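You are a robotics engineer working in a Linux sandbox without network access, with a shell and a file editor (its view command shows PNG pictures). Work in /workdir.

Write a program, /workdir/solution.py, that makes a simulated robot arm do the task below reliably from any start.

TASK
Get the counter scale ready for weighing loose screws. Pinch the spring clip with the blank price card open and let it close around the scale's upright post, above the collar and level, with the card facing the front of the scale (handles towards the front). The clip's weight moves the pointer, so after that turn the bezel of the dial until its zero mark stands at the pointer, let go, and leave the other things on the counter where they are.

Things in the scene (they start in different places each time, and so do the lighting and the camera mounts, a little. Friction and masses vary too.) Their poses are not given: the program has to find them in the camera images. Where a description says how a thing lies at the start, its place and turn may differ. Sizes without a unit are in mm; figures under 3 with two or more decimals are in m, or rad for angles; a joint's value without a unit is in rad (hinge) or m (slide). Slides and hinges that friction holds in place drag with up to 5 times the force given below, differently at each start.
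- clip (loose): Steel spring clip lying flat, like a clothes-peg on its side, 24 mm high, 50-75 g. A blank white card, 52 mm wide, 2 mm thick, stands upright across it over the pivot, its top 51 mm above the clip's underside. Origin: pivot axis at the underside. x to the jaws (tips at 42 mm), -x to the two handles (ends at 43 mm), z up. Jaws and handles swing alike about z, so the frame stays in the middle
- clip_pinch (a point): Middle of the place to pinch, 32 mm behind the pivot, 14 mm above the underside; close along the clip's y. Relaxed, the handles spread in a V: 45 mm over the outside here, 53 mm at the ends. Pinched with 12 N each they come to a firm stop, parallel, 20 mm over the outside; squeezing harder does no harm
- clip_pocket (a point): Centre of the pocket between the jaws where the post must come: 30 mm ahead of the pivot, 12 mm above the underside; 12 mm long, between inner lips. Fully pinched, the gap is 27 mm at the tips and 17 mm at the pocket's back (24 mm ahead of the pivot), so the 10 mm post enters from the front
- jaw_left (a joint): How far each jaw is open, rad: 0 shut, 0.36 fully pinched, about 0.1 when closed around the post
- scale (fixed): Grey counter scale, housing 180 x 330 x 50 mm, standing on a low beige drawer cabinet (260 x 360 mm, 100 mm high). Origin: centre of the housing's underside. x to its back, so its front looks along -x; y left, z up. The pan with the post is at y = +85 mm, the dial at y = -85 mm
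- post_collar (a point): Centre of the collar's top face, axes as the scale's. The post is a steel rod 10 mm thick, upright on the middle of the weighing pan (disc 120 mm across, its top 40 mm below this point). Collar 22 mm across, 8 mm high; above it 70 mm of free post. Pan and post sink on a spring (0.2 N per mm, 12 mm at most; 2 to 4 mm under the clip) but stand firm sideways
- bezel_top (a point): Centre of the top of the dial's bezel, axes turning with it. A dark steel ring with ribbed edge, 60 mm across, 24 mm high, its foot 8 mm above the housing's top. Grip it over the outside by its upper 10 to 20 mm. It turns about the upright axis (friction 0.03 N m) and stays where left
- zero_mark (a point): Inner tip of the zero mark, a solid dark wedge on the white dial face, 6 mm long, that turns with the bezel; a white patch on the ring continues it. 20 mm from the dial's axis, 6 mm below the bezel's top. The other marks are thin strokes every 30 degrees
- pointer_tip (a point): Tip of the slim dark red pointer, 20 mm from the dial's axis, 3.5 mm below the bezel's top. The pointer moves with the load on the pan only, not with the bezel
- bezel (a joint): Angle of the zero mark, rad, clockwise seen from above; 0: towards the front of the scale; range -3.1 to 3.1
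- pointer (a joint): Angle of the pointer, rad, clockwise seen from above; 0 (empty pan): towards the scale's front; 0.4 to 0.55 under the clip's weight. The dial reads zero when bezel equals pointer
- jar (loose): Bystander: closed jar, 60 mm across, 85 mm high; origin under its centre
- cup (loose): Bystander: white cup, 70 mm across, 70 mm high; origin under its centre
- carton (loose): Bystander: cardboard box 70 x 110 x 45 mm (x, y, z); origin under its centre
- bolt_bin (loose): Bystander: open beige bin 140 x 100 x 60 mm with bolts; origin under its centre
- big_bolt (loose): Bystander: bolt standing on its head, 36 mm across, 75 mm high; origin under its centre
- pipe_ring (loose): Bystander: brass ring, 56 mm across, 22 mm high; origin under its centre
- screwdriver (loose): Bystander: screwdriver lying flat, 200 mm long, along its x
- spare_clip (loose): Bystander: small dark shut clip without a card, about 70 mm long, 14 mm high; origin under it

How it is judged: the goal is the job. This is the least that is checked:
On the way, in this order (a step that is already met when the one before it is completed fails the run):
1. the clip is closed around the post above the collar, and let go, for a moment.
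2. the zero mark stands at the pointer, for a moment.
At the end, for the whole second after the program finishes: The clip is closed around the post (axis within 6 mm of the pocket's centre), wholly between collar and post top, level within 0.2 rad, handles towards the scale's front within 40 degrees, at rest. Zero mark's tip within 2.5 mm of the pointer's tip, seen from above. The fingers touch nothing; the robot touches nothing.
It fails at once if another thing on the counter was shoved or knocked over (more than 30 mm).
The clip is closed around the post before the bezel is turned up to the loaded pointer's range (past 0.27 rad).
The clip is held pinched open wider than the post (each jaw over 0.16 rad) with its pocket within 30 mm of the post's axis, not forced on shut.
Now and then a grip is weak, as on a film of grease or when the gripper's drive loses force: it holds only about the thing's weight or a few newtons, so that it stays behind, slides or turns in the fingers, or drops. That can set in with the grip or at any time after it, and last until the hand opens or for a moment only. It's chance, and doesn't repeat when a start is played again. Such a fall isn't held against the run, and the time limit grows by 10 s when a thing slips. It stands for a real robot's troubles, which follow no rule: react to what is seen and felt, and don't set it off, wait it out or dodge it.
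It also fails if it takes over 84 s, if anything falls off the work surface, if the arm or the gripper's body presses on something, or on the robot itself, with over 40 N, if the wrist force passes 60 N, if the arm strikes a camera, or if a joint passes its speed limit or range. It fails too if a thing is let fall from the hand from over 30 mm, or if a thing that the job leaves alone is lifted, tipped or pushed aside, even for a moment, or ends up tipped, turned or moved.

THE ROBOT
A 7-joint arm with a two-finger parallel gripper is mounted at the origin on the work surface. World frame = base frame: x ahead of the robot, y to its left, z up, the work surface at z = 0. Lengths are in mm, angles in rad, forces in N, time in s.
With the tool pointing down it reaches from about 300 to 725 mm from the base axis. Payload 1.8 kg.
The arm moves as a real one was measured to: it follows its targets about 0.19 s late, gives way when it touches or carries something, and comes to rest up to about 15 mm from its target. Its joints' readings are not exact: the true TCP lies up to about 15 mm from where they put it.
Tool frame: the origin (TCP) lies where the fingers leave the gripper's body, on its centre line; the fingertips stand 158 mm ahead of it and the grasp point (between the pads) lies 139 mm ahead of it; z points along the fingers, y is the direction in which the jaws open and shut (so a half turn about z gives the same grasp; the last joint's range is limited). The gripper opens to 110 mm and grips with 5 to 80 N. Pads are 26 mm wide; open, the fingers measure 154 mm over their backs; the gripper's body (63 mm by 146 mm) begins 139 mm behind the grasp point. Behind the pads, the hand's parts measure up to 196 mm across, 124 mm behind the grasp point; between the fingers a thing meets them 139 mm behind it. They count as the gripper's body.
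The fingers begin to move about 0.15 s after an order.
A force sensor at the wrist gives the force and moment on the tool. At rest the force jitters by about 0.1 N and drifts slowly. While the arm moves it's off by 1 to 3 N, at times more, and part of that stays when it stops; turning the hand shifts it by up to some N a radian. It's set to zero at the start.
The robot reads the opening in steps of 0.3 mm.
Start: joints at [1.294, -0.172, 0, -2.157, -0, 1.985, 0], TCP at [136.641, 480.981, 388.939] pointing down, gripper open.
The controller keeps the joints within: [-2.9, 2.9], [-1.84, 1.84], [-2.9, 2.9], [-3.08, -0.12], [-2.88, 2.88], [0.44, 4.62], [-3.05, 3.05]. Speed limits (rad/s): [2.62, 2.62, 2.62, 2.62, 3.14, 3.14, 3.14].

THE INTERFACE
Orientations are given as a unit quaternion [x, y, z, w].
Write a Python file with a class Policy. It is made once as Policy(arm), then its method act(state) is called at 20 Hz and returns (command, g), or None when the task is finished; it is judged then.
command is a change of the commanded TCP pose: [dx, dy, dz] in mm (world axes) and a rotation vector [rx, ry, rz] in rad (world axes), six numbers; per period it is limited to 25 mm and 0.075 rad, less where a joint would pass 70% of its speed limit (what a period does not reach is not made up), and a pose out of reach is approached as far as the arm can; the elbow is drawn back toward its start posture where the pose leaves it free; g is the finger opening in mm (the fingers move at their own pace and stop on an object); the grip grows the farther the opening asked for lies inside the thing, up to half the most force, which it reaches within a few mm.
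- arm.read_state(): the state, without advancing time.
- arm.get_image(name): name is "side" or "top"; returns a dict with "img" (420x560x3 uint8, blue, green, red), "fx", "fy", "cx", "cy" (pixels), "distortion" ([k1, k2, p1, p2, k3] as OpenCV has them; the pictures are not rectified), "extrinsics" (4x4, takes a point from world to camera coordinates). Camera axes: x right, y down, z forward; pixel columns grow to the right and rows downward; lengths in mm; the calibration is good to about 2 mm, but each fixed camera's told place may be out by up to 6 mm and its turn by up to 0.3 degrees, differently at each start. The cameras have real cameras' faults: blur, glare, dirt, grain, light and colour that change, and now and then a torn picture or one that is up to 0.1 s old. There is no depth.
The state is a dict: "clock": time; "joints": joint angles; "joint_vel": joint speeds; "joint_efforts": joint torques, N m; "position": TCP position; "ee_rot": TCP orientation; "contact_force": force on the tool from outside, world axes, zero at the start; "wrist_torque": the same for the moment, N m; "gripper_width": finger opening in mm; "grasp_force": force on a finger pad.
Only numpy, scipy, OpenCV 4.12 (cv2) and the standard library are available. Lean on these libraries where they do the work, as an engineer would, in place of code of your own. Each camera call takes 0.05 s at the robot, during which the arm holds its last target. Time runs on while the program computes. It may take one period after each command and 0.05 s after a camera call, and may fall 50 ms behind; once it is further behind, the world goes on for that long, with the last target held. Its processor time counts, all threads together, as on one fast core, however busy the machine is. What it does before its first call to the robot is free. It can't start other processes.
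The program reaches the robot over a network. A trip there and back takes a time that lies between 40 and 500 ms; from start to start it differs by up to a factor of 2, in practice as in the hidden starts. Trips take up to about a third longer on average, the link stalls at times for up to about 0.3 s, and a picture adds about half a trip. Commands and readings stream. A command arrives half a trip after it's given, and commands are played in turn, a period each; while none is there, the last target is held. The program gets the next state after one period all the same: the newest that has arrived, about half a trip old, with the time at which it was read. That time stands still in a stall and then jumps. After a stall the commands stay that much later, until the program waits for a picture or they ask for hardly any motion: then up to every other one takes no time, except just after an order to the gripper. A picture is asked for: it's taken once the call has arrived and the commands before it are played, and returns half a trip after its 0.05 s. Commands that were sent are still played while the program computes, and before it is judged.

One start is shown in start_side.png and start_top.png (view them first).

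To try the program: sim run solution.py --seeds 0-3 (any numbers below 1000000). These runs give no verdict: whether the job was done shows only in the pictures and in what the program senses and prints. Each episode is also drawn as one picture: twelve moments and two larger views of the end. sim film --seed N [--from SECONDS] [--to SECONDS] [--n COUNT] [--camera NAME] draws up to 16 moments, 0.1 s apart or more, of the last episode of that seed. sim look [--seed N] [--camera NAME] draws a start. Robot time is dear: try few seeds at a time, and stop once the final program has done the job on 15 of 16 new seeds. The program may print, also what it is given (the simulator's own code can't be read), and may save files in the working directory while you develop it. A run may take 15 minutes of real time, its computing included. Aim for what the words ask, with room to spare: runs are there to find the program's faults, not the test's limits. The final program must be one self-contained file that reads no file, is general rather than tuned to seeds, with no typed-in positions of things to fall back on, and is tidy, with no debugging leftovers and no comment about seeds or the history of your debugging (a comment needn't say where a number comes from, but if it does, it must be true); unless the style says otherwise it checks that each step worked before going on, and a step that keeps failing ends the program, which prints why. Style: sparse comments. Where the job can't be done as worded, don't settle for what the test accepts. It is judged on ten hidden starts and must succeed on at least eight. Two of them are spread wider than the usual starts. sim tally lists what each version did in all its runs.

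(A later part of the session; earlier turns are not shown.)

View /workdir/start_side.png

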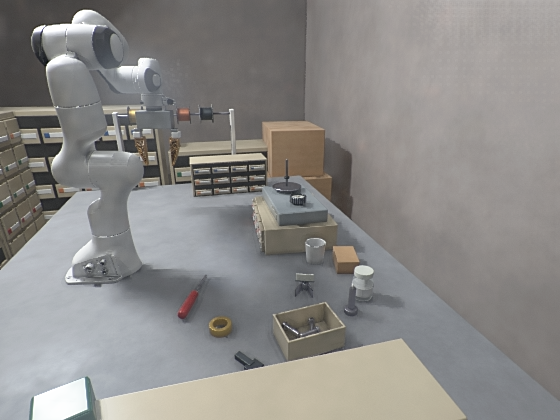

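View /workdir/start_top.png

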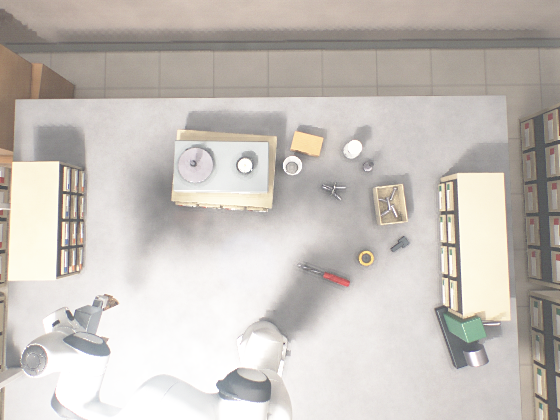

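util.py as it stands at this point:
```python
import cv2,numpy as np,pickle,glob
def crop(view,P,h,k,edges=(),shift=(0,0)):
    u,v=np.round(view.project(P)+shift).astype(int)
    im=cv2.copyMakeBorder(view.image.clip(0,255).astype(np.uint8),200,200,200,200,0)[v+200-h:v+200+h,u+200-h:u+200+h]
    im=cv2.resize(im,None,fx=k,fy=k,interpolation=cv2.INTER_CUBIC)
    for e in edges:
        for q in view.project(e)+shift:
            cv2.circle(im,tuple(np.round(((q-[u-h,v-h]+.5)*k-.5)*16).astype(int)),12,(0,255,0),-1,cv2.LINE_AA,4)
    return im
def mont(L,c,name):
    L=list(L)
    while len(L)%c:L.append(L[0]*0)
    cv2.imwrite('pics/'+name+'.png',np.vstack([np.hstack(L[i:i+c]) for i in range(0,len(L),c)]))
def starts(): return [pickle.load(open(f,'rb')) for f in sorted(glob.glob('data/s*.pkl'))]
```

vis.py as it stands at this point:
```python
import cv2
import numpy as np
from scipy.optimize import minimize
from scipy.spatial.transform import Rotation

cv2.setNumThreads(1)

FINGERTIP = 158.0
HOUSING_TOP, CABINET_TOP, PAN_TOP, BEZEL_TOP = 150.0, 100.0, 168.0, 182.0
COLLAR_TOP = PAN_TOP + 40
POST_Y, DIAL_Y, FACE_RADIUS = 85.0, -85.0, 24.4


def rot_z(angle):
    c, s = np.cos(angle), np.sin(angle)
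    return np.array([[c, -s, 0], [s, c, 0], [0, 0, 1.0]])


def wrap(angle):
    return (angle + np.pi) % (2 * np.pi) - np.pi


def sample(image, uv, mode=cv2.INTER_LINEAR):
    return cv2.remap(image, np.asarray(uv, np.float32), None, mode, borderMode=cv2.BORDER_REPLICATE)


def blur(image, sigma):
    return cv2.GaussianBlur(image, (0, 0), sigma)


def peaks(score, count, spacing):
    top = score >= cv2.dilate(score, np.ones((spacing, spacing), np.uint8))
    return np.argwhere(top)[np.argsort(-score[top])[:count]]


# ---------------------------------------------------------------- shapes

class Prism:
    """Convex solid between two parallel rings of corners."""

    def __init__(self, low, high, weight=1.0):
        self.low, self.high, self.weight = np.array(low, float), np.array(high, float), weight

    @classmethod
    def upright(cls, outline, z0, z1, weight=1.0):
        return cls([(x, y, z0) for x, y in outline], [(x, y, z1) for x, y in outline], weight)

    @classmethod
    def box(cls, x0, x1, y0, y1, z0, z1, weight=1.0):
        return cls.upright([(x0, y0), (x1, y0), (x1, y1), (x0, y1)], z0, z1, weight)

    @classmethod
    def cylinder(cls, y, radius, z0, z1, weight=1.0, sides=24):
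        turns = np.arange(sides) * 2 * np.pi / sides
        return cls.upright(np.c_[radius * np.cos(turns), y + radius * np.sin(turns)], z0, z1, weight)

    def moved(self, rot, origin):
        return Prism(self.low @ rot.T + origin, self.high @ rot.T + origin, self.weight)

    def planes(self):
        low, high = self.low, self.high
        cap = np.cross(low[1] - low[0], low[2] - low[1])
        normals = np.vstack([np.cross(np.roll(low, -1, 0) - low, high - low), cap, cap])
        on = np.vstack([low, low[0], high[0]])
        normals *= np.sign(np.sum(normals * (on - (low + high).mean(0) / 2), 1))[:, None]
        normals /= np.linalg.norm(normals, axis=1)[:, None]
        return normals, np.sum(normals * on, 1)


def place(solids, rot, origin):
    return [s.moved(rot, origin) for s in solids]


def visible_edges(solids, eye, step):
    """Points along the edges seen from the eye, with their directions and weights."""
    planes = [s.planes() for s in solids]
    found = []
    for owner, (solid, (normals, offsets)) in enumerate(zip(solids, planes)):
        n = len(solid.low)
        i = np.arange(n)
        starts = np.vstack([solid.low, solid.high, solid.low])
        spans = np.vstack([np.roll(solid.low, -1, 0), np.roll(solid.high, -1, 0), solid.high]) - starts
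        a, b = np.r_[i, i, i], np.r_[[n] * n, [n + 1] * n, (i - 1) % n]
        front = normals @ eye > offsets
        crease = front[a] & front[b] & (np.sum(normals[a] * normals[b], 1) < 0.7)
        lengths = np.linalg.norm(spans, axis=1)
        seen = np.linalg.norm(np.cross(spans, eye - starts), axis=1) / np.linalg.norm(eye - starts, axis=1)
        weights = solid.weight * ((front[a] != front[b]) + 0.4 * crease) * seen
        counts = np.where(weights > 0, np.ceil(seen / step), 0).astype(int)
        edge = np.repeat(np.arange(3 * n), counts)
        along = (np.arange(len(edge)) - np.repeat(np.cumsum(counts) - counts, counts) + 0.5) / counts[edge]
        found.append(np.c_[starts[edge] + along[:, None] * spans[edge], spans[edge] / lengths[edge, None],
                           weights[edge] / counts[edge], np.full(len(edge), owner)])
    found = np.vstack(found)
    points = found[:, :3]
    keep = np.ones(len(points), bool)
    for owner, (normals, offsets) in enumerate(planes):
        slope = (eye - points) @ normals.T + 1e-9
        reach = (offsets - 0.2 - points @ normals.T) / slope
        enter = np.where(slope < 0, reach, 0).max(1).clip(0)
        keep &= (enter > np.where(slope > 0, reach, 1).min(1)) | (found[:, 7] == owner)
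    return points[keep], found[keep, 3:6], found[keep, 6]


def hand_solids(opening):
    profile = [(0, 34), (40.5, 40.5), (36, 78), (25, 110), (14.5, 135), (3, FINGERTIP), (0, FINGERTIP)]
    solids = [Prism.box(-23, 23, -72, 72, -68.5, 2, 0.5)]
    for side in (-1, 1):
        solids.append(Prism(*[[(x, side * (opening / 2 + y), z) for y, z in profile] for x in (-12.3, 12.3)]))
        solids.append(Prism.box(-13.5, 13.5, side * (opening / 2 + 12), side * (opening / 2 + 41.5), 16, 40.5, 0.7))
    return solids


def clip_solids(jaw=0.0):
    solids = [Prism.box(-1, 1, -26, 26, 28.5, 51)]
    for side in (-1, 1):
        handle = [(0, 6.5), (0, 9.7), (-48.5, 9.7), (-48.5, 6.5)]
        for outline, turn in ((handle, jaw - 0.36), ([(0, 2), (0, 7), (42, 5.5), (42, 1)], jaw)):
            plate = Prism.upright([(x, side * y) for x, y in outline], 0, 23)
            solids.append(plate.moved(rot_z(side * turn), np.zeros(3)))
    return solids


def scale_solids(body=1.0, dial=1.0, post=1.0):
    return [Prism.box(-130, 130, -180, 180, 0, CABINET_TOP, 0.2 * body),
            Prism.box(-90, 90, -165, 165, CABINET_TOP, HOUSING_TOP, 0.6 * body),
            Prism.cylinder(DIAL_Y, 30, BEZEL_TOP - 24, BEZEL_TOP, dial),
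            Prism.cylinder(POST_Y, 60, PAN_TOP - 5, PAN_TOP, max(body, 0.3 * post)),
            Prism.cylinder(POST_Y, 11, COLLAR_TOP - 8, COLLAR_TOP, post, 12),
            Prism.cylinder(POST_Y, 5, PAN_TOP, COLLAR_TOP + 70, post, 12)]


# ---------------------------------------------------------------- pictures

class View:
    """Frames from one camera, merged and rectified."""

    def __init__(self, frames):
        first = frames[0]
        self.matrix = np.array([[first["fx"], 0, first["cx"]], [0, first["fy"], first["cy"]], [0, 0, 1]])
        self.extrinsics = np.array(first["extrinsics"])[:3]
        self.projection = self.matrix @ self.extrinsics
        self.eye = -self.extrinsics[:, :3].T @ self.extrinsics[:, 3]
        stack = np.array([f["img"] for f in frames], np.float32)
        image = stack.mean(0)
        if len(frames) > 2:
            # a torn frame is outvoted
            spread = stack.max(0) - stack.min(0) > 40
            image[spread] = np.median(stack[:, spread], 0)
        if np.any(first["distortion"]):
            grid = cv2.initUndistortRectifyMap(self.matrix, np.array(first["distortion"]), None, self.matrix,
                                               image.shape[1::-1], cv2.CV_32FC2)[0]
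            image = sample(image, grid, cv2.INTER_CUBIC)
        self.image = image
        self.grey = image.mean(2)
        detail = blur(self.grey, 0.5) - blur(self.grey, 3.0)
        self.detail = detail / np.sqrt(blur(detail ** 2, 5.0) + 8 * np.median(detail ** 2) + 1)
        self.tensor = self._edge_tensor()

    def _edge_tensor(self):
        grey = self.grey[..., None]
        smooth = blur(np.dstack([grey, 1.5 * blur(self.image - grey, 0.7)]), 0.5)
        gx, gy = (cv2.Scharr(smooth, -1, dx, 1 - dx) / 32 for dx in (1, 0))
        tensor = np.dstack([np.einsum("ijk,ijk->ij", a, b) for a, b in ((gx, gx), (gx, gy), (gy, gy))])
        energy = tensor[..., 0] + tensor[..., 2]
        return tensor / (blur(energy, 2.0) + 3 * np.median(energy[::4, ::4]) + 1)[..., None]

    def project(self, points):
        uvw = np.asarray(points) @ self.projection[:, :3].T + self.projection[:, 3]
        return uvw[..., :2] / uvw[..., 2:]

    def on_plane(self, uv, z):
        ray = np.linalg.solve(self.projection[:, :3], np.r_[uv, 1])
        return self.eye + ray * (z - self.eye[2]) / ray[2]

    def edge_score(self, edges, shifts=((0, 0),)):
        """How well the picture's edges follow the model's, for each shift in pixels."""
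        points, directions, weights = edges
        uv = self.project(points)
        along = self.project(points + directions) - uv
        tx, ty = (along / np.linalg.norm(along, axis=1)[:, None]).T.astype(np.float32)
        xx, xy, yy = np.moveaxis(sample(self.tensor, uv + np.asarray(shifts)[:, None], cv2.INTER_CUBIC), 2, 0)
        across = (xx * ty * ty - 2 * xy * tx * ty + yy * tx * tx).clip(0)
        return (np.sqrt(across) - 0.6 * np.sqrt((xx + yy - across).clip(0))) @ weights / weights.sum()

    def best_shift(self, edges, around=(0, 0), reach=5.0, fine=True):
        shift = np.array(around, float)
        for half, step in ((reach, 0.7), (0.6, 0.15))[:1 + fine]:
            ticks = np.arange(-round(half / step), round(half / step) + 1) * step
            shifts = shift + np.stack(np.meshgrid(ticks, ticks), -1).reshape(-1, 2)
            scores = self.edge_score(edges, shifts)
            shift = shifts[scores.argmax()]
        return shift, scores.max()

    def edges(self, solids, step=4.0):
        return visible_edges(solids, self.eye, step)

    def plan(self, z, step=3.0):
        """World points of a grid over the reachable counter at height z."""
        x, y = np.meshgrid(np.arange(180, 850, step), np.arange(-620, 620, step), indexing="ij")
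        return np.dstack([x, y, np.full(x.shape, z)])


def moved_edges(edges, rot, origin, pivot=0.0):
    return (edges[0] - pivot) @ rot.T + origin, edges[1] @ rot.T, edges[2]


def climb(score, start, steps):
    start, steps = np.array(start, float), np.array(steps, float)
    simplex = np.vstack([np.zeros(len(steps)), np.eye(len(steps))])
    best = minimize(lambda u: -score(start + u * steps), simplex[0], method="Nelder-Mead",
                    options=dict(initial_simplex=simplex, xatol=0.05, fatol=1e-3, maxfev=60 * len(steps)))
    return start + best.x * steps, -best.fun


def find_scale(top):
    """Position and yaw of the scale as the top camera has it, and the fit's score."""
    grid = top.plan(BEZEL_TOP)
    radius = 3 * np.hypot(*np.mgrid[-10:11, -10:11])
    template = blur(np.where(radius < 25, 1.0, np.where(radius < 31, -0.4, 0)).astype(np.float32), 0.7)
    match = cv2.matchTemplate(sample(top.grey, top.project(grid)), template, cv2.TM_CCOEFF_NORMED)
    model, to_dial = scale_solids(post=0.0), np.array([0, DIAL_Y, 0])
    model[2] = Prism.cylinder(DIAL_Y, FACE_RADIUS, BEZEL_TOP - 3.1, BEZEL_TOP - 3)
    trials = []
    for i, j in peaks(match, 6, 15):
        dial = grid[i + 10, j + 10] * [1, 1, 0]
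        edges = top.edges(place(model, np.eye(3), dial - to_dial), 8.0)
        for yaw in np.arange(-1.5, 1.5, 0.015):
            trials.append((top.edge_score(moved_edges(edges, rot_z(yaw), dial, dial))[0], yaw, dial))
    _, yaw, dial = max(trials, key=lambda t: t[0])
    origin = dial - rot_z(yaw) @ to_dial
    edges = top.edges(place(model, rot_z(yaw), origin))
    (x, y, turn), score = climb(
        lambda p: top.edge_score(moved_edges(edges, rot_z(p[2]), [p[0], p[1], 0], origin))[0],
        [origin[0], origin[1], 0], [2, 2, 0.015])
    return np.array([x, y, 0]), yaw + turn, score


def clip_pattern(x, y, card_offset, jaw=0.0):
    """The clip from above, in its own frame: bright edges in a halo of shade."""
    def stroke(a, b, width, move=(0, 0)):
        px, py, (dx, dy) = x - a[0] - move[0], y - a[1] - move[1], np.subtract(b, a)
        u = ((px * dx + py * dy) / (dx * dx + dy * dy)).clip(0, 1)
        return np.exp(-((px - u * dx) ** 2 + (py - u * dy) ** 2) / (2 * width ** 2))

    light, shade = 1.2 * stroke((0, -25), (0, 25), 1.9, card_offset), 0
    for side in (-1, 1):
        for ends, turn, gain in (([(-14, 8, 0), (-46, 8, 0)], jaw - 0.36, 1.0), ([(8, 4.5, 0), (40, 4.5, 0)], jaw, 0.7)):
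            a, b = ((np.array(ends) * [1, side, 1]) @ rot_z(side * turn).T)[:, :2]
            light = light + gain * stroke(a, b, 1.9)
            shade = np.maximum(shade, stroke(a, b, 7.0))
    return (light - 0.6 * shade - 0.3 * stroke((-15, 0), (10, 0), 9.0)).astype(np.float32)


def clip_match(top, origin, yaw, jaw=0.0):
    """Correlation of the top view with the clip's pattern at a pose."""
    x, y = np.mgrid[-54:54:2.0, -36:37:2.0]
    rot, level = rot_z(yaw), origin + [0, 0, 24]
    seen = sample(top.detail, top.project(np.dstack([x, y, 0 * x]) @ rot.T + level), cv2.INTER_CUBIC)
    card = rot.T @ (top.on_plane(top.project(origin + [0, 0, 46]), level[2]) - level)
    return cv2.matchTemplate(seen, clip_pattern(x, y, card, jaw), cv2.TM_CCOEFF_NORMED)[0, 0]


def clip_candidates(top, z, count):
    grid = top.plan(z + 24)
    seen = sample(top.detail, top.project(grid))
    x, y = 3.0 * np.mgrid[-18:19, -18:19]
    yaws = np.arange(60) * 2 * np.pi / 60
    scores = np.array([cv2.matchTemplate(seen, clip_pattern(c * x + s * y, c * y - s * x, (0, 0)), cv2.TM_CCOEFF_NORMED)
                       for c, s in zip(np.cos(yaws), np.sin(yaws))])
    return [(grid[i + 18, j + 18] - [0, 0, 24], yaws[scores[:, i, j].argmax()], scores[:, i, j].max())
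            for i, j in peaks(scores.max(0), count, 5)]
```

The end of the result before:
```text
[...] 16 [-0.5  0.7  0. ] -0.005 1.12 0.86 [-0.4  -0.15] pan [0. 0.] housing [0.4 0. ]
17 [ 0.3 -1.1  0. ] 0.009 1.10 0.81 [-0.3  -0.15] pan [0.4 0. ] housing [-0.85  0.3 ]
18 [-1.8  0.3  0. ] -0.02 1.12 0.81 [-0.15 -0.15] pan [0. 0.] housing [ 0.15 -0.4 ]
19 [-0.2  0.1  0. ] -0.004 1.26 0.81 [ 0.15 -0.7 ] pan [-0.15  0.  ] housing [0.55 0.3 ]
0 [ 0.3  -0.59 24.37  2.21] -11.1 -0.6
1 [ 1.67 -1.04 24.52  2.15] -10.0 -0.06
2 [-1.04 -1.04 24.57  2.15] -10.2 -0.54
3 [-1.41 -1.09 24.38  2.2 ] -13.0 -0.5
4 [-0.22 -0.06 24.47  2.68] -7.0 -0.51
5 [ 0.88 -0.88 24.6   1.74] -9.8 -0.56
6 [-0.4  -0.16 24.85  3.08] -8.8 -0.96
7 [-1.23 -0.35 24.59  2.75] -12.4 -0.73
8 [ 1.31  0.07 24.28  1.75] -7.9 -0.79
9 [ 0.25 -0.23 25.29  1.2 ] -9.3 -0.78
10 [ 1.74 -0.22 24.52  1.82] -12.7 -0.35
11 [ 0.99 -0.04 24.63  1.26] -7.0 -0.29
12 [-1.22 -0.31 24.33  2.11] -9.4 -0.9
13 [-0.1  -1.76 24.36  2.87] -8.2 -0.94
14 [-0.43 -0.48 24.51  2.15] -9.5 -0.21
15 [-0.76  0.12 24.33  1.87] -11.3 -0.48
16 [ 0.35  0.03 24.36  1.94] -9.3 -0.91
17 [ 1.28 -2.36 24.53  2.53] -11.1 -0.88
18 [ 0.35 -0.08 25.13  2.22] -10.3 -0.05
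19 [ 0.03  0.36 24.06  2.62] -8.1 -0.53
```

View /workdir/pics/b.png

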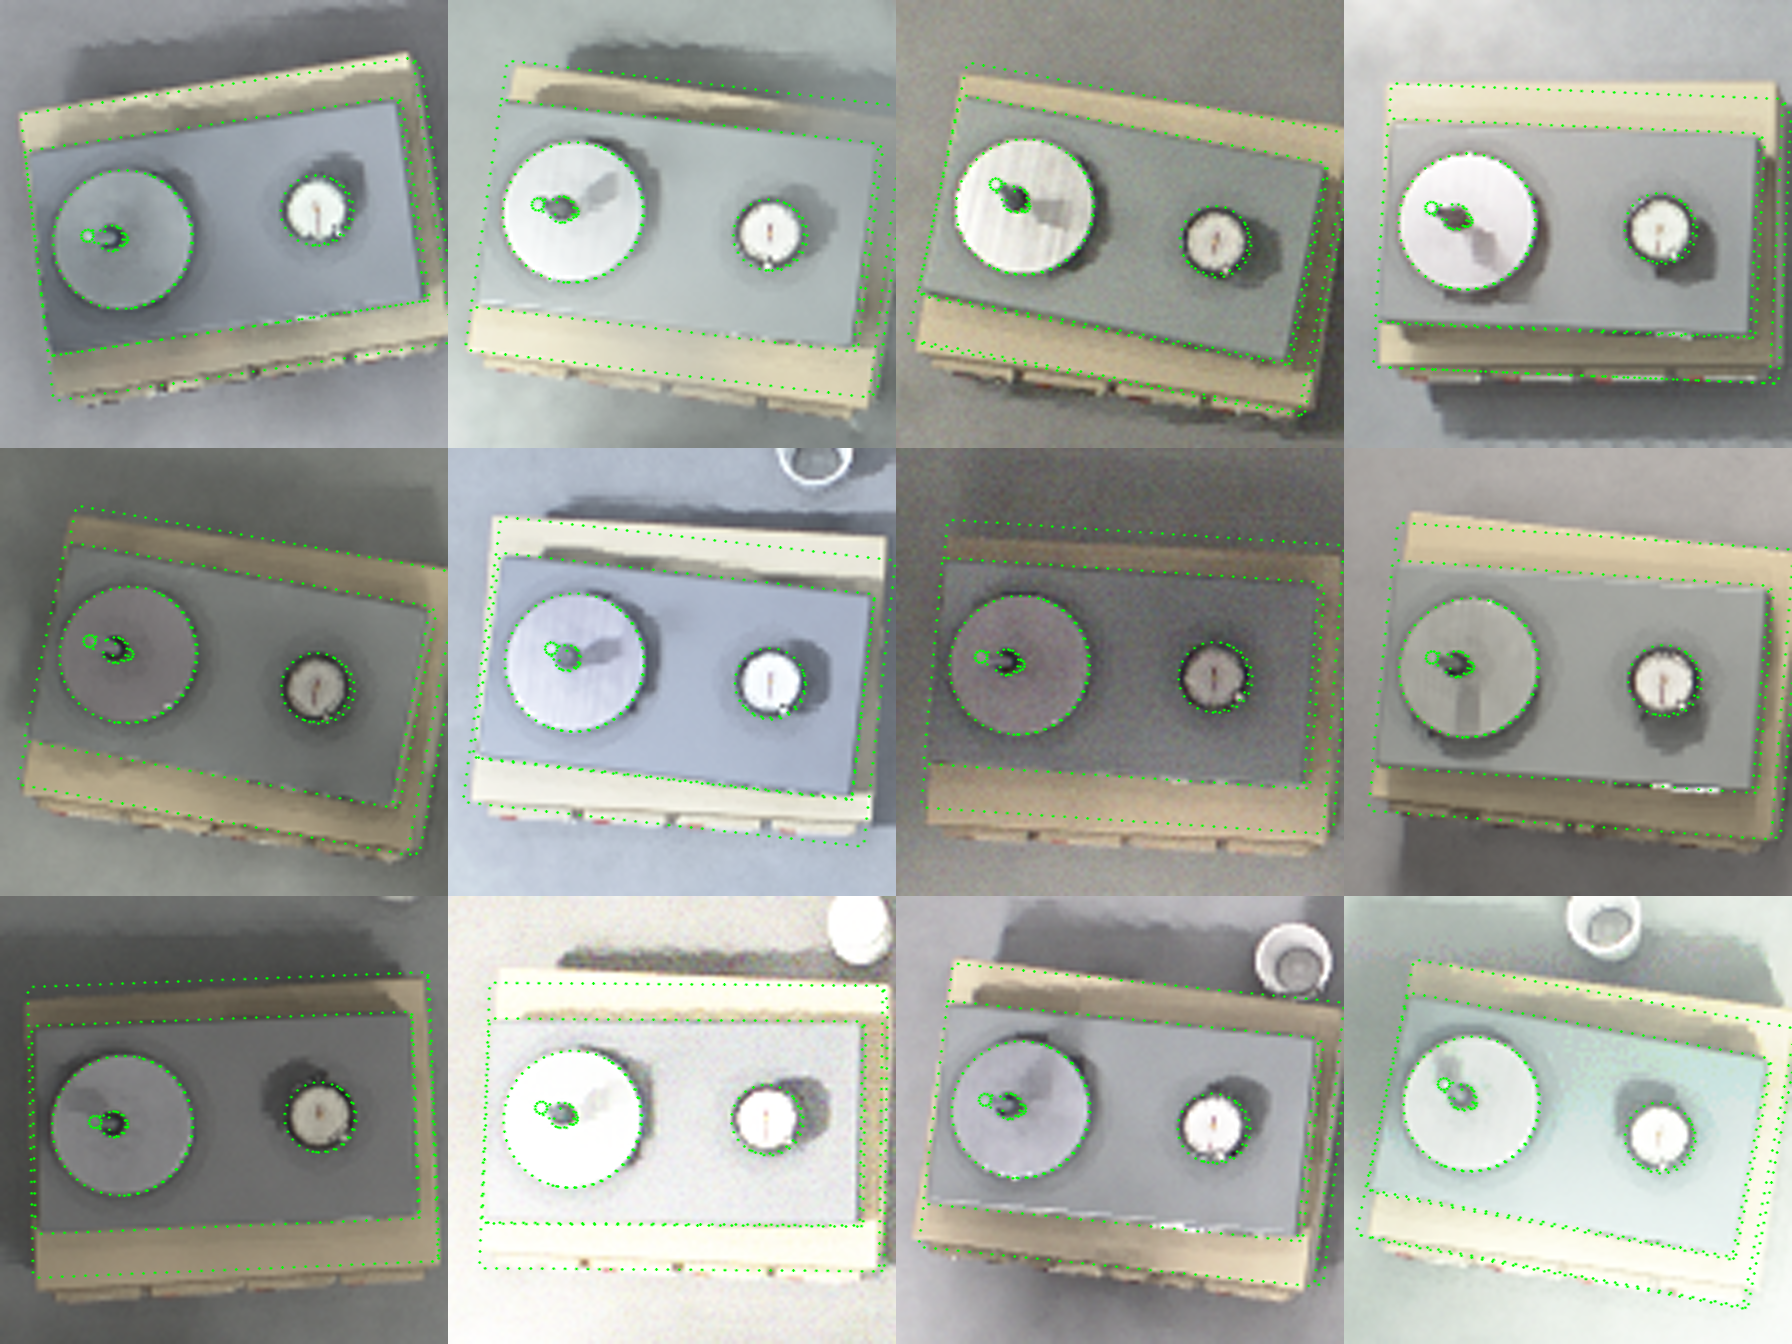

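```bash
cd /workdir; python3 - <<'E'
s=open('vis.py').read()
s=s.replace("0, CABINET_TOP, 0.2 * body)","0, CABINET_TOP, 0.0)")
a=s.index("def find_scale");b=s.index("def clip_pattern")
s=s[:a]+'''def find_scale(top):
    """Post and dial (feet at z = 0) as the top camera has them, and the fit's score."""
    grid = top.plan(BEZEL_TOP)
    radius = 3 * np.hypot(*np.mgrid[-10:11, -10:11])
    template = blur(np.where(radius < 25, 1.0, np.where(radius < 31, -0.4, 0)).astype(np.float32), 0.7)
    match = cv2.matchTemplate(sample(top.grey, top.project(grid)), template, cv2.TM_CCOEFF_NORMED)
    housing, pan = scale_solids()[1], scale_solids()[3]
    face = Prism.cylinder(DIAL_Y, FACE_RADIUS, BEZEL_TOP - 3.1, BEZEL_TOP - 3)
    to_dial, trials = np.array([0, DIAL_Y, 0]), []
    for i, j in peaks(match, 6, 15):
        dial = grid[i + 10, j + 10] * [1, 1, 0]
        edges = top.edges(place([housing, pan, face], np.eye(3), dial - to_dial), 8.0)
        for yaw in np.arange(-1.5, 1.5, 0.015):
            trials.append((top.edge_score(moved_edges(edges, rot_z(yaw), dial, dial))[0], yaw, dial))
    score, yaw, dial = max(trials, key=lambda t: t[0])
    origin, centres = dial - rot_z(yaw) @ to_dial, []
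    for solid, y in ((pan, POST_Y), (face, DIAL_Y)):
        shift, _ = top.best_shift(top.edges([solid.moved(rot_z(yaw), origin)], 2.0), reach=1.4)
        z = solid.high[0, 2]
        centres.append(top.on_plane(top.project(origin + rot_z(yaw) @ [0, y, z]) + shift, z) * [1, 1, 0])
    return centres[0], centres[1], score


'''+s[b:]
s=s.replace('''        ray = np.linalg.solve(self.projection[:, :3], np.r_[uv, 1])
        return self.eye + ray * (z - self.eye[2]) / ray[2]''','''        ray = np.insert(np.asarray(uv, float), 2, 1, axis=-1) @ np.linalg.inv(self.projection[:, :3]).T
        return self.eye + ray * (z - self.eye[2]) / ray[..., 2:]''')
s=s.replace("from scipy.spatial.transform import Rotation","from scipy.spatial.transform import Rotation\nfrom scipy.special import ndtr")
s+='''

def find_clip(top, side, z, side_shift):
    """Best upright clip on the level z: score, origin, yaw, and its shift and score in the side view."""
    def side_edges(origin, yaw):
        return side.edges(place(clip_solids(), rot_z(yaw), origin), 3.0)

    trials = [(match + side.best_shift(side_edges(origin, yaw), side_shift, 4.2, False)[1], origin, yaw)
              for origin, yaw, match in clip_candidates(top, z, 8)]
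    _, origin, yaw = max(trials, key=lambda t: t[0])
    (x, y, yaw), match = climb(lambda p: clip_match(top, np.array([p[0], p[1], z]), p[2]),
                               [origin[0], origin[1], yaw], [1.5, 1.5, 0.05])
    origin = np.array([x, y, z])
    shift, fit = side.best_shift(side_edges(origin, yaw), side_shift, 4.2)
    return match + fit, origin, yaw, shift, fit


def fit_held_clip(side, rot, tip, shift, start, reach):
    """Pose of the pinched clip in the level hand's frame (forward, up, droop), and the fit's score."""
    edges = side.edges(place(clip_solids(0.36), np.eye(3), np.zeros(3)), 3.0)

    def score(pose):
        turn, origin = held_pose(rot, tip, pose)
        solids = place(clip_solids(0.36), turn, origin) + fingers
        return side.edge_score(side.edges(solids, 3.0), [shift])[0]

    fingers = [Prism(s.low, s.high, 0.0).moved(rot @ FLIP, tip + rot @ [0, 0, FINGERTIP])
               for s in hand_solids(20)[1::2]]
    trials = []
    for droop in start[2] + reach[1] * np.array([0, -0.1, 0.1, 0.2, 0.35, 0.5, 0.7, 0.9, 1.1, 1.3, 1.5]):
        turn, origin = held_pose(rot, tip, (start[0], start[1], droop))
        edges = side.edges(place(clip_solids(0.36), turn, origin) + fingers, 3.0)
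        moves = np.mgrid[-reach[0]:reach[0] + 0.1:1.5, -reach[0] / 2:reach[0] / 2 + 0.1:1.5].reshape(2, -1).T
        scores = side.edge_score(edges, shift + side.project(origin + moves @ rot[:, ::2].T) - side.project(origin))
        trials.append((scores.max(), np.r_[start[:2] + moves[scores.argmax()], droop]))
    return climb(score, max(trials, key=lambda t: t[0])[1], [1.5, 1.5, 0.05])


def held_pose(rot, tip, pose):
    """Frame of a clip that has drooped about the middle of the grip."""
    turn = rot @ Rotation.from_rotvec([0, pose[2], 0]).as_matrix()
    grip = np.array([0, 0, 10.0])
    return turn, tip + rot @ grip + turn @ (np.array([pose[0], 0, pose[1]]) - grip)


FLIP = np.diag([1.0, -1, -1])


class Dial:
    """Reads the dial from raw pixels; angles are clockwise from the scale's front."""

    def __init__(self, top, centre, yaw):
        u, v = np.round(top.project(centre + [0, 0, BEZEL_TOP])).astype(int)
        columns, rows = np.meshgrid(np.arange(u - 12, u + 13), np.arange(v - 12, v + 13))
        self.grey = top.grey[rows, columns].ravel()
        self.cyan = top.image[rows, columns, :2].mean(-1).ravel()
        uv = np.c_[columns.ravel(), rows.ravel()]
        levels = [((top.on_plane(uv, BEZEL_TOP - depth) - centre) @ rot_z(yaw))[:, :2] for depth in (0, 3.5, 6)]
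        offset, _ = climb(lambda p: -self._misfit(levels[0] - p[:2], levels[2] - p[:2], p[2]), [0, 0, 2], [.5, .5, .3])
        self.offset = offset
        self.ring, self.needle, self.face = [points - offset[:2] for points in levels]

    def _misfit(self, ring, face, softness):
        radius = np.linalg.norm(ring, axis=1)
        inner = ndtr((FACE_RADIUS - np.maximum(radius, np.linalg.norm(face, axis=1))) / softness)
        outer = ndtr((radius - 30) / softness)
        weight = ndtr((31 - radius) / 0.7) * ndtr((radius - 14) / 2)
        basis = np.c_[np.ones(len(radius)), inner, outer, outer[:, None] * ring] * weight[:, None]
        return np.abs(self.grey * weight - basis @ np.linalg.lstsq(basis, self.grey * weight)[0]).sum()

    @staticmethod
    def _polar(points, angles):
        c, s = np.cos(angles)[:, None], np.sin(angles)[:, None]
        return -points[:, 0] * c + points[:, 1] * s, np.abs(points[:, 0] * s + points[:, 1] * c)

    @staticmethod
    def _estimate(angles, marks, basis, values, temper):
        """Posterior mean of the angle whose mark best explains what the basis leaves over."""
        plain = np.linalg.qr(basis)[0]
        values = values - plain @ (plain.T @ values)
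        marks = marks - (marks @ plain) @ plain.T
        gain = (marks @ values).clip(0) ** 2 / (np.sum(marks ** 2, 1) + 1e-3)
        noise = (values @ values - gain.max()) / (len(values) - basis.shape[1])
        weights = np.exp((gain - gain.max()) / (2 * temper * noise))
        weights[np.abs(angles - angles[gain.argmax()]) > 0.2] = 0
        return weights @ angles / weights.sum(), np.sqrt(gain.max() / noise)

    def zero_mark(self, low, high):
        radius = np.linalg.norm(self.ring, axis=1)
        use = (radius > 18) & (radius < 31)
        angles = np.arange(low, high, 0.01)
        along, across = self._polar(self.ring[use], angles)
        patch = ndtr((2.5 - across) / 1.2) * ndtr((along - 25) / 1.0) * ndtr((30.5 - along) / 1.0)
        along, across = self._polar(self.face[use], angles)
        wedge = ndtr((0.4 * (along - 20) - across) / 1.2) * ndtr((along - 20) / 1.0) * ndtr((25 - along) / 1.0)
        edge = np.maximum(radius, np.linalg.norm(self.face, axis=1))[use]
        rings = np.c_[np.ones(use.sum()), ndtr((FACE_RADIUS - edge) / 2), ndtr((FACE_RADIUS - edge) / 0.8),
                      ndtr((radius[use] - 30) / 1.5)]
        basis = np.hstack([rings, rings * self.ring[use, :1] / 30, rings * self.ring[use, 1:] / 30])
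        return self._estimate(angles, patch - 0.5 * wedge, basis, self.grey[use], 2.0)

    def pointer(self, low, high):
        radius = np.linalg.norm(self.needle, axis=1)
        use = (radius > 5) & (radius < 20)
        angles = np.arange(low, high, 0.005)
        along, across = self._polar(self.needle[use], angles)
        needle = np.exp(-across ** 2 / (2 * 1.1 ** 2)) * ndtr((along + 6) / 1.0)
        basis = np.c_[np.ones(use.sum()), self.needle[use], radius[use] ** 2, radius[use] ** 8]
        return self._estimate(angles, -needle, basis, self.cyan[use], 4.0)
'''
open('vis.py','w').write(s)
E
cat > ctl.py <<'E'


# ---------------------------------------------------------------- calibration

LINKS = [(0, 333, 0), (0, 0, -1), (0, 316, 1), (82.5, 0, 1), (-82.5, 384, -1), (0, 0, 1), (88, 0, 1)]


def joint_axes(joints):
    rot, origin, axes, origins = np.eye(3), np.zeros(3), [], []
    for (length, offset, twist), angle in zip(LINKS, joints):
        origin = origin + rot[:, 0] * length
        if twist:
            rot = rot @ np.array([[1, 0, 0], [0, 0, -twist], [0, twist, 0]])
        origin = origin + rot[:, 2] * offset
        rot = rot @ rot_z(angle)
        axes.append(rot[:, 2])
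        origins.append(origin)
    return np.array(axes), np.array(origins)


def joint_jacobian(joints, point):
    axes, origins = joint_axes(joints)
    return np.cross(axes, point - origins).T


class Calibration:
    """Robust linear estimate of joint offsets, camera errors and the places of things."""

    CAMERA = {"top": 7, "side": 13}
    SIZE = 60

    def __init__(self):
        self.sigma = np.zeros(self.SIZE)
        self.sigma[:19] = [0.006] * 7 + ([3.5] * 3 + [0.003] * 3) * 2
        self.x = np.zeros(self.SIZE)
        self.points, self.rows, self.values, self.noise = [], [], [], []

    def add_point(self, guess, height_sigma):
        start = 19 + 3 * len(self.points)
        self.sigma[start:start + 3] = 20, 20, height_sigma
        self.points.append(np.array(guess, float))
        return len(self.points) - 1

    def point(self, index):
        return self.points[index] + self.x[19 + 3 * index:22 + 3 * index]

    def pixel_rows(self, view, at, joints=None, point=None):
        """How the unknowns shift the image of a point on the hand, on a thing, or fixed in the world."""
        moves = np.zeros((3, self.SIZE))
        camera = self.CAMERA[view.name]
        moves[:, camera:camera + 6] = np.c_[np.eye(3), np.cross(np.eye(3), at - view.eye).T]
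        if joints is not None:
            moves[:, :7] = joint_jacobian(joints, at)
        if point is not None:
            moves[:, 19 + 3 * point:22 + 3 * point] = np.eye(3)
        return (view.project(at + np.eye(3)) - view.project(at)).T @ moves

    def observe(self, rows, values, noise):
        self.rows += list(rows)
        self.values += list(values)
        self.noise += list(np.broadcast_to(noise, len(rows)))
        rows, values, noise = np.array(self.rows), np.array(self.values), np.array(self.noise)
        spread, variance = rows * self.sigma ** 2, noise ** 2
        for _ in range(5):
            self.x = spread.T @ np.linalg.solve(spread @ rows.T + np.diag(variance), values)
            variance = noise ** 2 + (values - rows @ self.x) ** 2 / 2


# ---------------------------------------------------------------- the job

PERIOD = 0.05
LAG = 6
PINCH = 30.0
CLIP_OPENING = 64.0
POCKET = 30.0


class Stop(Exception):
    """The job can't go on."""


class Setback(Exception):
    """A step went wrong and may be tried again."""


def level_frame(pose):
    """Frame at the fingertips, z up along the fingers, for a pose (x, y, z, yaw, tilt)."""
    return Rotation.from_euler("yz", [-pose[4], pose[3]]).as_matrix()


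class Policy:
    def __init__(self, arm):
        self.arm = arm
        self.cal = Calibration()
        self.job = None
        self.opening = 110.0
        self.carrying = False

    def act(self, state):
        self.sense(state)
        if self.job is None:
            self.sent = self.read_tip - FINGERTIP * -self.read_rot[:, 2], self.read_rot
            self.pose = np.r_[self.tip, np.arctan2(self.rot[1, 0], self.rot[0, 0]), 0]
            self.history = [self.pose] * LAG
            self.bias = np.zeros(6)
            self.job = self.run()
        try:
            next(self.job)
        except StopIteration:
            return None
        except Stop as reason:
            print("giving up:", reason)
            return None
        self.history = self.history[1:] + [self.pose]
        rot = Rotation.from_rotvec(self.bias[3:]).as_matrix() @ level_frame(self.pose)
        tcp = self.pose[:3] + self.bias[:3] + FINGERTIP * rot[:, 2]
        move = tcp - self.sent[0]
        turn = Rotation.from_matrix(rot @ self.sent[1].T).as_rotvec()
        share = 1 / max(1, np.linalg.norm(move) / 24, np.linalg.norm(turn) / 0.074)
        self.sent = self.sent[0] + share * move, Rotation.from_rotvec(share * turn).as_matrix() @ self.sent[1]
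        return share * np.r_[move, turn], self.opening

    def sense(self, state):
        self.state, self.now, self.width = state, state["clock"], state["gripper_width"]
        self.force = np.array(state["contact_force"])
        self.read_rot = Rotation.from_quat(state["ee_rot"]).as_matrix() @ FLIP
        self.read_tip = state["position"] - FINGERTIP * self.read_rot[:, 2]
        axes, origins = joint_axes(state["joints"])
        offsets = self.cal.x[:7]
        self.tip = self.read_tip + offsets @ np.cross(axes, self.read_tip - origins)
        self.rot = Rotation.from_rotvec(offsets @ axes).as_matrix() @ self.read_rot

    def say(self, text):
        print(f"{self.now:5.1f} s  {text}")

    # ------------------------------------------------------------ motion

    def tick(self):
        yield
        if self.carrying and not 16 < self.width < 25:
            raise Setback(f"the grip on the clip gave way (opening {self.width:.0f} mm)")

    def wait(self, seconds):
        for _ in range(round(seconds / PERIOD)):
            yield from self.tick()

    def error(self, pose):
        return np.r_[pose[:3] - self.tip, Rotation.from_matrix(level_frame(pose) @ self.rot.T).as_rotvec()]

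    def trim(self, error):
        self.bias = np.clip(self.bias + 0.11 * error, -np.repeat([30, 0.12], 3), np.repeat([30, 0.12], 3))

    def move(self, *poses, speed=260.0, turn_rate=0.95, guard=None):
        """Follow straight legs. With a guard, hold the line and return False at a touch of that force."""
        path = np.array([self.pose, *poses])
        legs = np.diff(path, axis=0)
        times = np.maximum(np.linalg.norm(legs[:, :3], axis=1) / speed, np.linalg.norm(legs[:, 3:], axis=1) / turn_rate)
        knots = np.r_[0, np.cumsum(times + 1e-6)]
        ramp = np.hanning(9)
        progress = np.cumsum(np.convolve(np.ones(int(knots[-1] / PERIOD) + 1), ramp))[1:-1]
        heading = legs[-1, :3] / (np.linalg.norm(legs[-1, :3]) + 1e-9)
        rest = self.force
        for share in np.r_[progress / progress[-1], np.ones(LAG if guard else 0)]:
            self.pose = np.array([np.interp(share * knots[-1], knots, column) for column in path.T])
            if guard:
                if np.linalg.norm(self.force - rest) > guard:
                    self.push = self.force - rest
                    self.pose = np.r_[self.tip - 2 * heading, self.pose[3:]]
                    return False
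                error = self.error(self.history[0])
                error[:3] -= heading * (error[:3] @ heading)
                self.trim(error)
            yield from self.tick()
        return True

    def settle(self, tolerance=1.0, limit=2.0, guard=None):
        """Trim away the arm's resting error."""
        calm, rest = 0, self.force
        for _ in range(LAG):
            if np.array_equal(self.history[0], self.pose):
                break
            yield from self.tick()
        for _ in range(round(limit / PERIOD)):
            error = self.error(self.pose)
            if guard and np.linalg.norm(self.force - rest) > guard:
                return
            good = np.linalg.norm(error[:3]) < tolerance and np.linalg.norm(error[3:]) < 0.012 * tolerance
            calm = calm + 1 if good else 0
            if calm >= 3:
                return
            self.trim(error)
            yield from self.tick()

    def come_to_rest(self):
        yield from self.wait(LAG * PERIOD)
        for _ in range(20):
            if np.abs(self.state["joint_vel"]).max() < 0.06:
                return
            yield from self.tick()

    def grip(self, opening):
        self.opening = opening
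        yield from self.wait(0.4)
        seen = []
        while len(seen) < 40:
            if not seen or seen[-1][0] != self.now:
                seen.append((self.now, self.width))
            if len(seen) > 3 and abs(self.width - seen[-4][1]) < 0.4:
                return
            yield from self.tick()

    def shifted(self, forward=0.0, left=0.0, up=0.0):
        return self.pose + np.r_[rot_z(self.pose[3]) @ [forward, left, up], 0, 0]

    def at(self, origin, forward, left, z):
        """Upright pose squared to the scale, relative to a point on it."""
        return np.r_[(origin + rot_z(self.yaw) @ [forward, left, 0])[:2], z, self.yaw, 0]

    # ------------------------------------------------------------ looking

    def view(self, name, count=1):
        frames = [self.arm.get_image(name) for _ in range(count)]
        self.sense(self.arm.read_state())
        view = View(frames)
        view.name = name
        return view

    def look_at_hand(self, name, reach):
        """Refine the calibration from a picture of the hand; returns the view and the hand's shift in it."""
        for _ in range(3):
            view = self.view(name)
            rows = self.cal.pixel_rows(view, self.read_tip + 80 * self.read_rot[:, 2], self.state["joints"])
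            edges = view.edges(place(hand_solids(self.width), self.read_rot @ FLIP, self.state["position"]))
            shift, score = view.best_shift(edges, rows @ self.cal.x, reach)
            self.debug('hand', name, shift - rows @ self.cal.x, score)
            if score > 0.5:
                self.cal.observe(rows, shift, 0.3)
                self.sense(self.state)
                return view
        raise Stop(f"the hand can't be made out in the {name} picture")

    def debug(self, *a):
        pass

    def camera_shift(self, view, at):
        return self.cal.pixel_rows(view, at) @ self.cal.x

    def survey(self):
        for _ in range(3):
            top, side = self.view("top", 3), self.view("side", 2)
            post, dial, score = find_scale(top)
            if score > 0.6 and abs(np.linalg.norm(post - dial) - (POST_Y - DIAL_Y)) < 5:
                break
        else:
            raise Stop("the scale was not found")
        self.dial_seen, self.post_seen = dial, post
        self.yaw = np.arctan2(dial[0] - post[0], post[1] - dial[1])
        frame = rot_z(self.yaw), (post + dial) / 2
        body, _ = side.best_shift(side.edges(place(scale_solids(post=0.3), *frame)), reach=7.7)
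        rod, _ = side.best_shift(side.edges(place(scale_solids(0, 0, 1), *frame)), body, 0.7)
        self.dial, self.post = self.cal.add_point(dial, 0.3), self.cal.add_point(post, 1.5)
        for index, z, shift, noise in ((self.dial, BEZEL_TOP, body, 0.3), (self.post, COLLAR_TOP, rod, (0.25, 0.6))):
            at = self.cal.points[index] + [0, 0, z]
            self.cal.observe(self.cal.pixel_rows(top, at, point=index), (0, 0), 0.2)
            self.cal.observe(self.cal.pixel_rows(side, at, point=index), shift, noise)
        self.zero, contrast = Dial(top, dial, self.yaw).zero_mark(-np.pi, np.pi)
        self.say(f"scale at {frame[1][:2].round()}, yaw {self.yaw:.2f}; zero mark at {self.zero:.2f} ({contrast:.1f})")
        return top, side

    def locate_clip(self, top, side, levels):
        for _ in range(3):
            shift = self.camera_shift(side, np.array([500.0, -200, 0]))
            score, origin, yaw, shift, fit = max((find_clip(top, side, z, shift) for z in levels), key=lambda f: f[0])
            if score > 1.0:
                break
            top, side = self.view("top", 3), self.view("side", 2)
        else:
            raise Stop("no upright clip was found")
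        index, at = self.cal.add_point(origin, 0.3), origin + [0, 0, 24]
        self.cal.observe(self.cal.pixel_rows(top, at, point=index), (0, 0), 0.35)
        if fit > 0.55:
            self.cal.observe(self.cal.pixel_rows(side, at, point=index), shift, 0.4)
        self.say(f"clip at {origin.round()}, yaw {wrap(yaw):.2f} ({score:.2f})")
        return index, yaw

    def calibrate_hand(self, clip):
        """Show the tilted hand to both cameras over the post and over the clip."""
        self.opening = 80.0
        for point, back, z, reach in ((self.post, 40, 320, 7.0), (clip, 30, 200, 4.2)):
            x, y, _ = self.cal.point(point)
            bearing, radius = np.arctan2(y, x), np.clip(np.hypot(x, y) - back, 510, 650)
            yield from self.move([radius * np.cos(bearing), radius * np.sin(bearing), z, bearing, 0.55], speed=300)
            yield from self.come_to_rest()
            self.look_at_hand("top", reach)
            self.look_at_hand("side", reach)

    def look_at_held_clip(self, start, reach):
        side = self.look_at_hand("side", 2.1)
        pose, score = fit_held_clip(side, self.rot, self.tip, self.camera_shift(side, self.tip), start, reach)
        self.debug('held', pose, score)
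        self.held_debug = (side, self.rot, self.tip, self.camera_shift(side, self.tip), pose)
        return pose, score

    # ------------------------------------------------------------ the clip

    def pick(self, clip, yaw):
        def grasp(height):
            origin = self.cal.point(clip)
            ends = origin - 43 * rot_z(yaw)[:, 0]
            bearing = np.arctan2(ends[1], ends[0])
            # the last joint stops short of a half turn; the clip swings into line as it is pinched
            hand = bearing + np.clip(wrap(yaw - bearing), -2.93, 2.93)
            return np.r_[ends + (43 - PINCH) * rot_z(hand)[:, 0] + [0, 0, height], hand, 0]

        self.opening = CLIP_OPENING
        yield from self.move(grasp(120))
        yield from self.settle(3.0)
        self.look_at_hand("side", 2.8)
        yield from self.move(grasp(38), speed=120, guard=8)
        yield from self.settle(1.2, guard=6)
        self.debug('above', self.error(self.pose))
        if not (yield from self.move(grasp(4), speed=40, guard=6)):
            self.debug('touch', self.push, self.tip)
            if self.tip[2] > grasp(10)[2]:
                raise Setback("the fingers met something on the way down to the clip")
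        yield from self.settle(1.5, 0.8, guard=4)
        self.debug('down', self.error(self.pose), self.force)
        yield from self.grip(0.0)
        self.debug('grip', self.width, self.state['grasp_force'], self.force)
        self.carrying = True
        yield from self.move(self.shifted(up=115), speed=180)

    def hang(self):
        post, dial = self.cal.point(self.post), self.cal.point(self.dial)
        stage = self.at(dial, -140, -215, 135)
        stage[:2] *= max(1, 390 / np.linalg.norm(stage[:2]))
        yield from self.move(stage)
        yield from self.come_to_rest()
        held, score = self.look_at_held_clip(np.array([PINCH + 3, -4, 0]), (9, 1.0))

        def pose(gap):
            pocket = held[0] + POCKET
            return self.at(self.cal.point(self.post), -pocket - gap, 0, COLLAR_TOP + 12 - held[1])

        yield from self.move(self.at(dial, -140, -120, 215), self.at(post, -120, -60, 224), pose(36))
        yield from self.settle(1.5)
        self.look_at_held_clip(held, (4.5, 1.0))
        yield from self.move(pose(30))
        yield from self.settle(1.0)
        self.debug('pre', self.error(self.pose), self.force)
        if not (yield from self.move(pose(-2), speed=35, guard=5)):
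            raise Setback("the clip met the post with a jaw")
        yield from self.settle(0.8, 1.5, guard=4)
        self.debug('in', self.error(self.pose), self.force)
        self.look_at_held_clip(held, (4.5, 1.0))
        self.carrying = False
        yield from self.grip(CLIP_OPENING + 6)
        self.debug('released', self.error(self.pose), self.force)
        yield from self.move(self.shifted(forward=-25, up=75), speed=150)

    def park(self):
        post = self.cal.point(self.post)
        rest = self.at(post, -230, 40, 300)
        rest[:2] *= max(1, 380 / np.linalg.norm(rest[:2]))
        yield from self.move(rest, speed=300)
        yield from self.wait(0.2)

    def check_clip(self, top):
        foot = self.post_seen + [0, 0, COLLAR_TOP + 9]

        def match(p):
            return clip_match(top, foot + rot_z(p[2]) @ [-p[0], p[1], 0], p[2], 0.1)

        start = max(([POCKET, 0, self.yaw + t] for t in np.arange(-0.6, 0.61, 0.1)), key=match)
        p, score = climb(match, start, [2, 2, 0.05])
        self.debug('on post', p - [0, 0, self.yaw], score)

    # ------------------------------------------------------------ the bezel

    def turn_bezel(self, angle):
        """Turn the bezel clockwise by the angle; returns how far the hand turned while it held."""
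        def pose(z, turn):
            return self.at(self.cal.point(self.dial), 0, 0, z) + [0, 0, 0, turn, 0]

        def hand_yaw():
            return np.arctan2(self.rot[1, 0], self.rot[0, 0])

        self.opening = 80.0
        yield from self.move(self.at(self.cal.point(self.dial), -110, 30, 290), pose(BEZEL_TOP + 22, angle / 2))
        yield from self.settle(2.0)
        self.look_at_hand("side", 2.1)
        if not (yield from self.move(pose(BEZEL_TOP - 16, angle / 2), speed=50, guard=7)):
            raise Setback("the fingers met something on the way down to the bezel")
        yield from self.settle(1.0, 1.5, guard=5)
        first = hand_yaw()
        self.debug('bezel', self.error(self.pose), self.force)
        yield from self.grip(40.0)
        self.debug('bezel grip', self.width, self.state['grasp_force'], self.error(self.pose), self.force, hand_yaw() - first)
        first = hand_yaw()
        yield from self.move(self.pose - [0, 0, 0, angle, 0], turn_rate=0.7)
        yield from self.wait(LAG * PERIOD)
        for _ in range(25):
            error = wrap(first - angle - hand_yaw())
            if abs(error) < 0.005:
                break
            self.bias[5] += 0.12 * error
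            yield from self.tick()
        turned = wrap(first - hand_yaw())
        self.debug('turned', turned, self.width, self.error(self.pose), self.force)
        yield from self.grip(80.0)
        yield from self.move(self.shifted(up=60), self.at(self.cal.point(self.dial), -110, 30, 300), speed=200)
        return turned

    def run(self):
        top, side = self.survey()
        clip, yaw = self.locate_clip(top, side, [0.0])
        yield from self.calibrate_hand(clip)
        try:
            yield from self.pick(clip, yaw)
            yield from self.hang()
            yield from self.park()
            top = self.view("top", 4)
            self.view("side", 1)
            self.check_clip(top)
            dial = Dial(top, self.dial_seen, self.yaw)
            pointer = dial.pointer(0.38, 0.57)
            zero = dial.zero_mark(self.zero - 0.3, self.zero + 0.3)
            self.debug('dial', pointer, dial.pointer(0.1, 0.9), zero)
            turned = yield from self.turn_bezel(pointer[0] - zero[0])
            yield from self.park()
            dial = Dial(self.view("top", 4), self.dial_seen, self.yaw)
            self.debug('after', dial.zero_mark(-1.2, 1.2), zero[0] + turned)
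        except Setback as e:
            self.say(str(e))
E
cat > devtail.py <<'E'


import pickle, os, time, traceback
class Rec:
    def __init__(s, arm): s.arm=arm; s.frames=[]
    def get_image(s,n):
        f=s.arm.get_image(n); s.frames.append((n,f,s.arm.read_state())); return f
    def read_state(s): return s.arm.read_state()
Base=Policy
class Policy(Base):
    def __init__(s, arm):
        Base.__init__(s, Rec(arm)); s.log=[]; s.notes=[]
    def debug(s,*a):
        s.notes.append((s.now,len(s.arm.frames),a,s.tip,s.rot,s.cal.x.copy()))
        print('%5.1f'%s.now,*[x if isinstance(x,str) else np.round(np.array(x,float),3 if np.size(x)<2 else 2).tolist() for x in a])
    def act(s,st):
        try: r=Base.act(s,st)
        except Exception: print(traceback.format_exc()); r=None
        s.log.append((st,s.pose,s.tip,s.bias.copy(),s.opening))
        if r is None:
            k='runs/r%d_%d.pkl'%(time.time()%1e6,os.getpid())
            pickle.dump(dict(frames=s.arm.frames,log=s.log,notes=s.notes,dial=getattr(s,'dial_seen',0),post=getattr(s,'post_seen',0),yaw=getattr(s,'yaw',0)),open(k,'wb')); print(k, s.cal.x[:7].round(4))
        return r
E
mkdir -p runs; cat vis.py ctl.py devtail.py > dev.py
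cat > t7.py <<'E'
from vis import *; from util import *
for n,d in enumerate(starts()):
    top=View(d['top']);post,dial,sc=find_scale(top);yaw=np.arctan2(dial[0]-post[0],post[1]-dial[1]);D=Dial(top,dial,yaw)
    print(n,'%.2f %.1f'%(sc,np.linalg.norm(post-dial)),D.offset.round(2),np.round(D.zero_mark(-3.1,3.1),2),np.round(D.pointer(-.3,.3),3))
E
python3 t7.py; sim run dev.py --seeds 12
```

```text
0 1.27 170.5 [-0.12  0.04  2.36] [-0.64 10.11] [ 0.068 22.566]
1 1.19 171.4 [0.06 0.11 2.12] [-0.07 11.53] [-0.192  7.426]
2 1.16 171.9 [0.11 0.51 2.24] [-0.54 11.81] [-0.021  7.726]
3 1.11 171.3 [0.2  0.12 2.54] [-0.52  6.81] [ 0.075 12.456]
4 1.15 169.9 [ 0.28 -0.1   2.66] [-0.54  9.37] [5.0000e-03 1.3269e+01]
5 1.31 170.7 [-0.35  0.06  1.58] [-0.53 15.68] [-8.0000e-03  1.1245e+01]
6 1.13 169.4 [-0.15 -0.17  2.8 ] [-0.99 15.54] [-0.027  9.555]
7 1.25 170.5 [0.22 0.24 2.62] [-0.73 10.12] [5.0000e-03 2.0555e+01]
8 1.35 169.6 [-0.67 -0.7   1.89] [-0.79 13.91] [0.029 3.297]
9 0.91 170.9 [-0.33  0.51  0.42] [-0.8   6.74] [ 0.062 17.665]
10 1.21 170.3 [-0.35  0.09  1.74] [-0.37 10.11] [0.038 6.764]
11 1.26 170.1 [-0.45 -0.51  1.1 ] [-0.3  13.84] [-0.214  7.772]
12 1.29 169.8 [-0.16 -0.84  2.27] [-0.9 17.7] [8.0000e-03 1.1838e+01]
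13 1.02 171.9 [-0.14  0.39  2.93] [-0.91  9.71] [-0.178  8.152]
14 1.24 170.4 [0.37 0.17 2.12] [-0.21 12.67] [ 0.057 12.582]
15 1.28 170.3 [0.   0.2  1.97] [-0.43 10.96] [-0.062 16.23 ]
16 1.20 169.5 [-0.12 -0.69  1.91] [-0.86 12.8 ] [0.03  1.526]
17 1.08 171.1 [0.   0.1  2.44] [-0.87 12.81] [-7.0000e-03  1.6913e+01]
18 1.24 169.6 [ 0.28 -0.2   1.61] [-0.04 11.17] [-9.0000e-03  1.0379e+01]
19 1.28 170.1 [-0.18 -0.1   2.85] [-0.55  9.94] [ 0.022 10.073]
seed 12: ran (46.84 s, 1.4 s of it while the program computed)
  peaks (forces smoothed over 0.04 s; joint_speed as a share of its limit): {'wrist_N': 8.28, 'joint_speed': 0.38}
  printed:
      0.7 s  scale at [447. 272.], yaw -0.14; zero mark at -0.90 (17.7)
      0.7 s  clip at [ 610. -162.    0.], yaw -1.38 (1.62)
      3.4 hand top [-1.0, 2.65] 0.811
      3.6 hand side [-0.3, 0.1] 0.968
      7.2 hand top [-1.25, 1.1] 0.826
      7.4 hand side [0.15, -0.4] 0.91
     10.2 hand side [-0.3, -0.7] 0.956
     13.1 above [-0.99, -0.3, 0.06, -0.0, 0.0, 0.0]
     15.4 down [-0.29, -0.18, -0.77, -0.0, 0.0, -0.0] [0.42, 0.79, -0.11]
     16.1 grip 16.592 40.154 [-0.07, 0.62, 1.3]
     19.4 hand side [0.3, -0.55] 0.949
     19.4 held [38.92, 0.59, 0.02] 0.639
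     23.6 hand side [0.0, 0.0] 0.788
     23.6 held [34.41, 6.97, -0.02] 0.522
     24.6 pre [0.4, 0.58, 0.39, 0.0, -0.0, 0.0] [0.18, 0.55, -0.21]
     26.9 in [-0.06, -0.48, 0.16, 0.0, -0.0, -0.0] [-0.07, 0.52, -0.38]
     27.1 hand side [-0.15, 2.4] 0.773
     27.1 held [34.34, -1.46, 0.11] 0.429
     27.9 released [-0.98, -0.76, -0.74, -0.0, 0.0, -0.0] [-0.08, 0.81, 0.16]
     30.8 on post [33.21, -3.79, -0.04] 0.483
     30.8 dial [0.54, 10.07] [0.55, 10.07] [-0.9, 17.29]
     35.4 hand side [-0.15, -0.3] 0.82
     37.0 bezel [0.66, 0.22, 0.24, -0.0, 0.0, -0.0] [-0.4, 0.54, 0.22]
     37.7 bezel grip 57.12 40.389 [-1.36, 2.42, 1.23, -0.0, 0.0, 0.0] [-0.61, -1.7, 1.78] -0.002
     41.1 turned 1.44 57.12 [-1.5, 3.12, 1.26, -0.0, 0.0, -0.0] [-4.85, -3.15, 4.76]
     45.4 after [0.57, 17.0] 0.539
    runs/r223527_11872.pkl [ 0.0037 -0.0044  0.0031 -0.0063  0.002  -0.0083 -0.    ]
seed 12 drawn, picture: /workdir/pics/film_23_12.png
1 run
```

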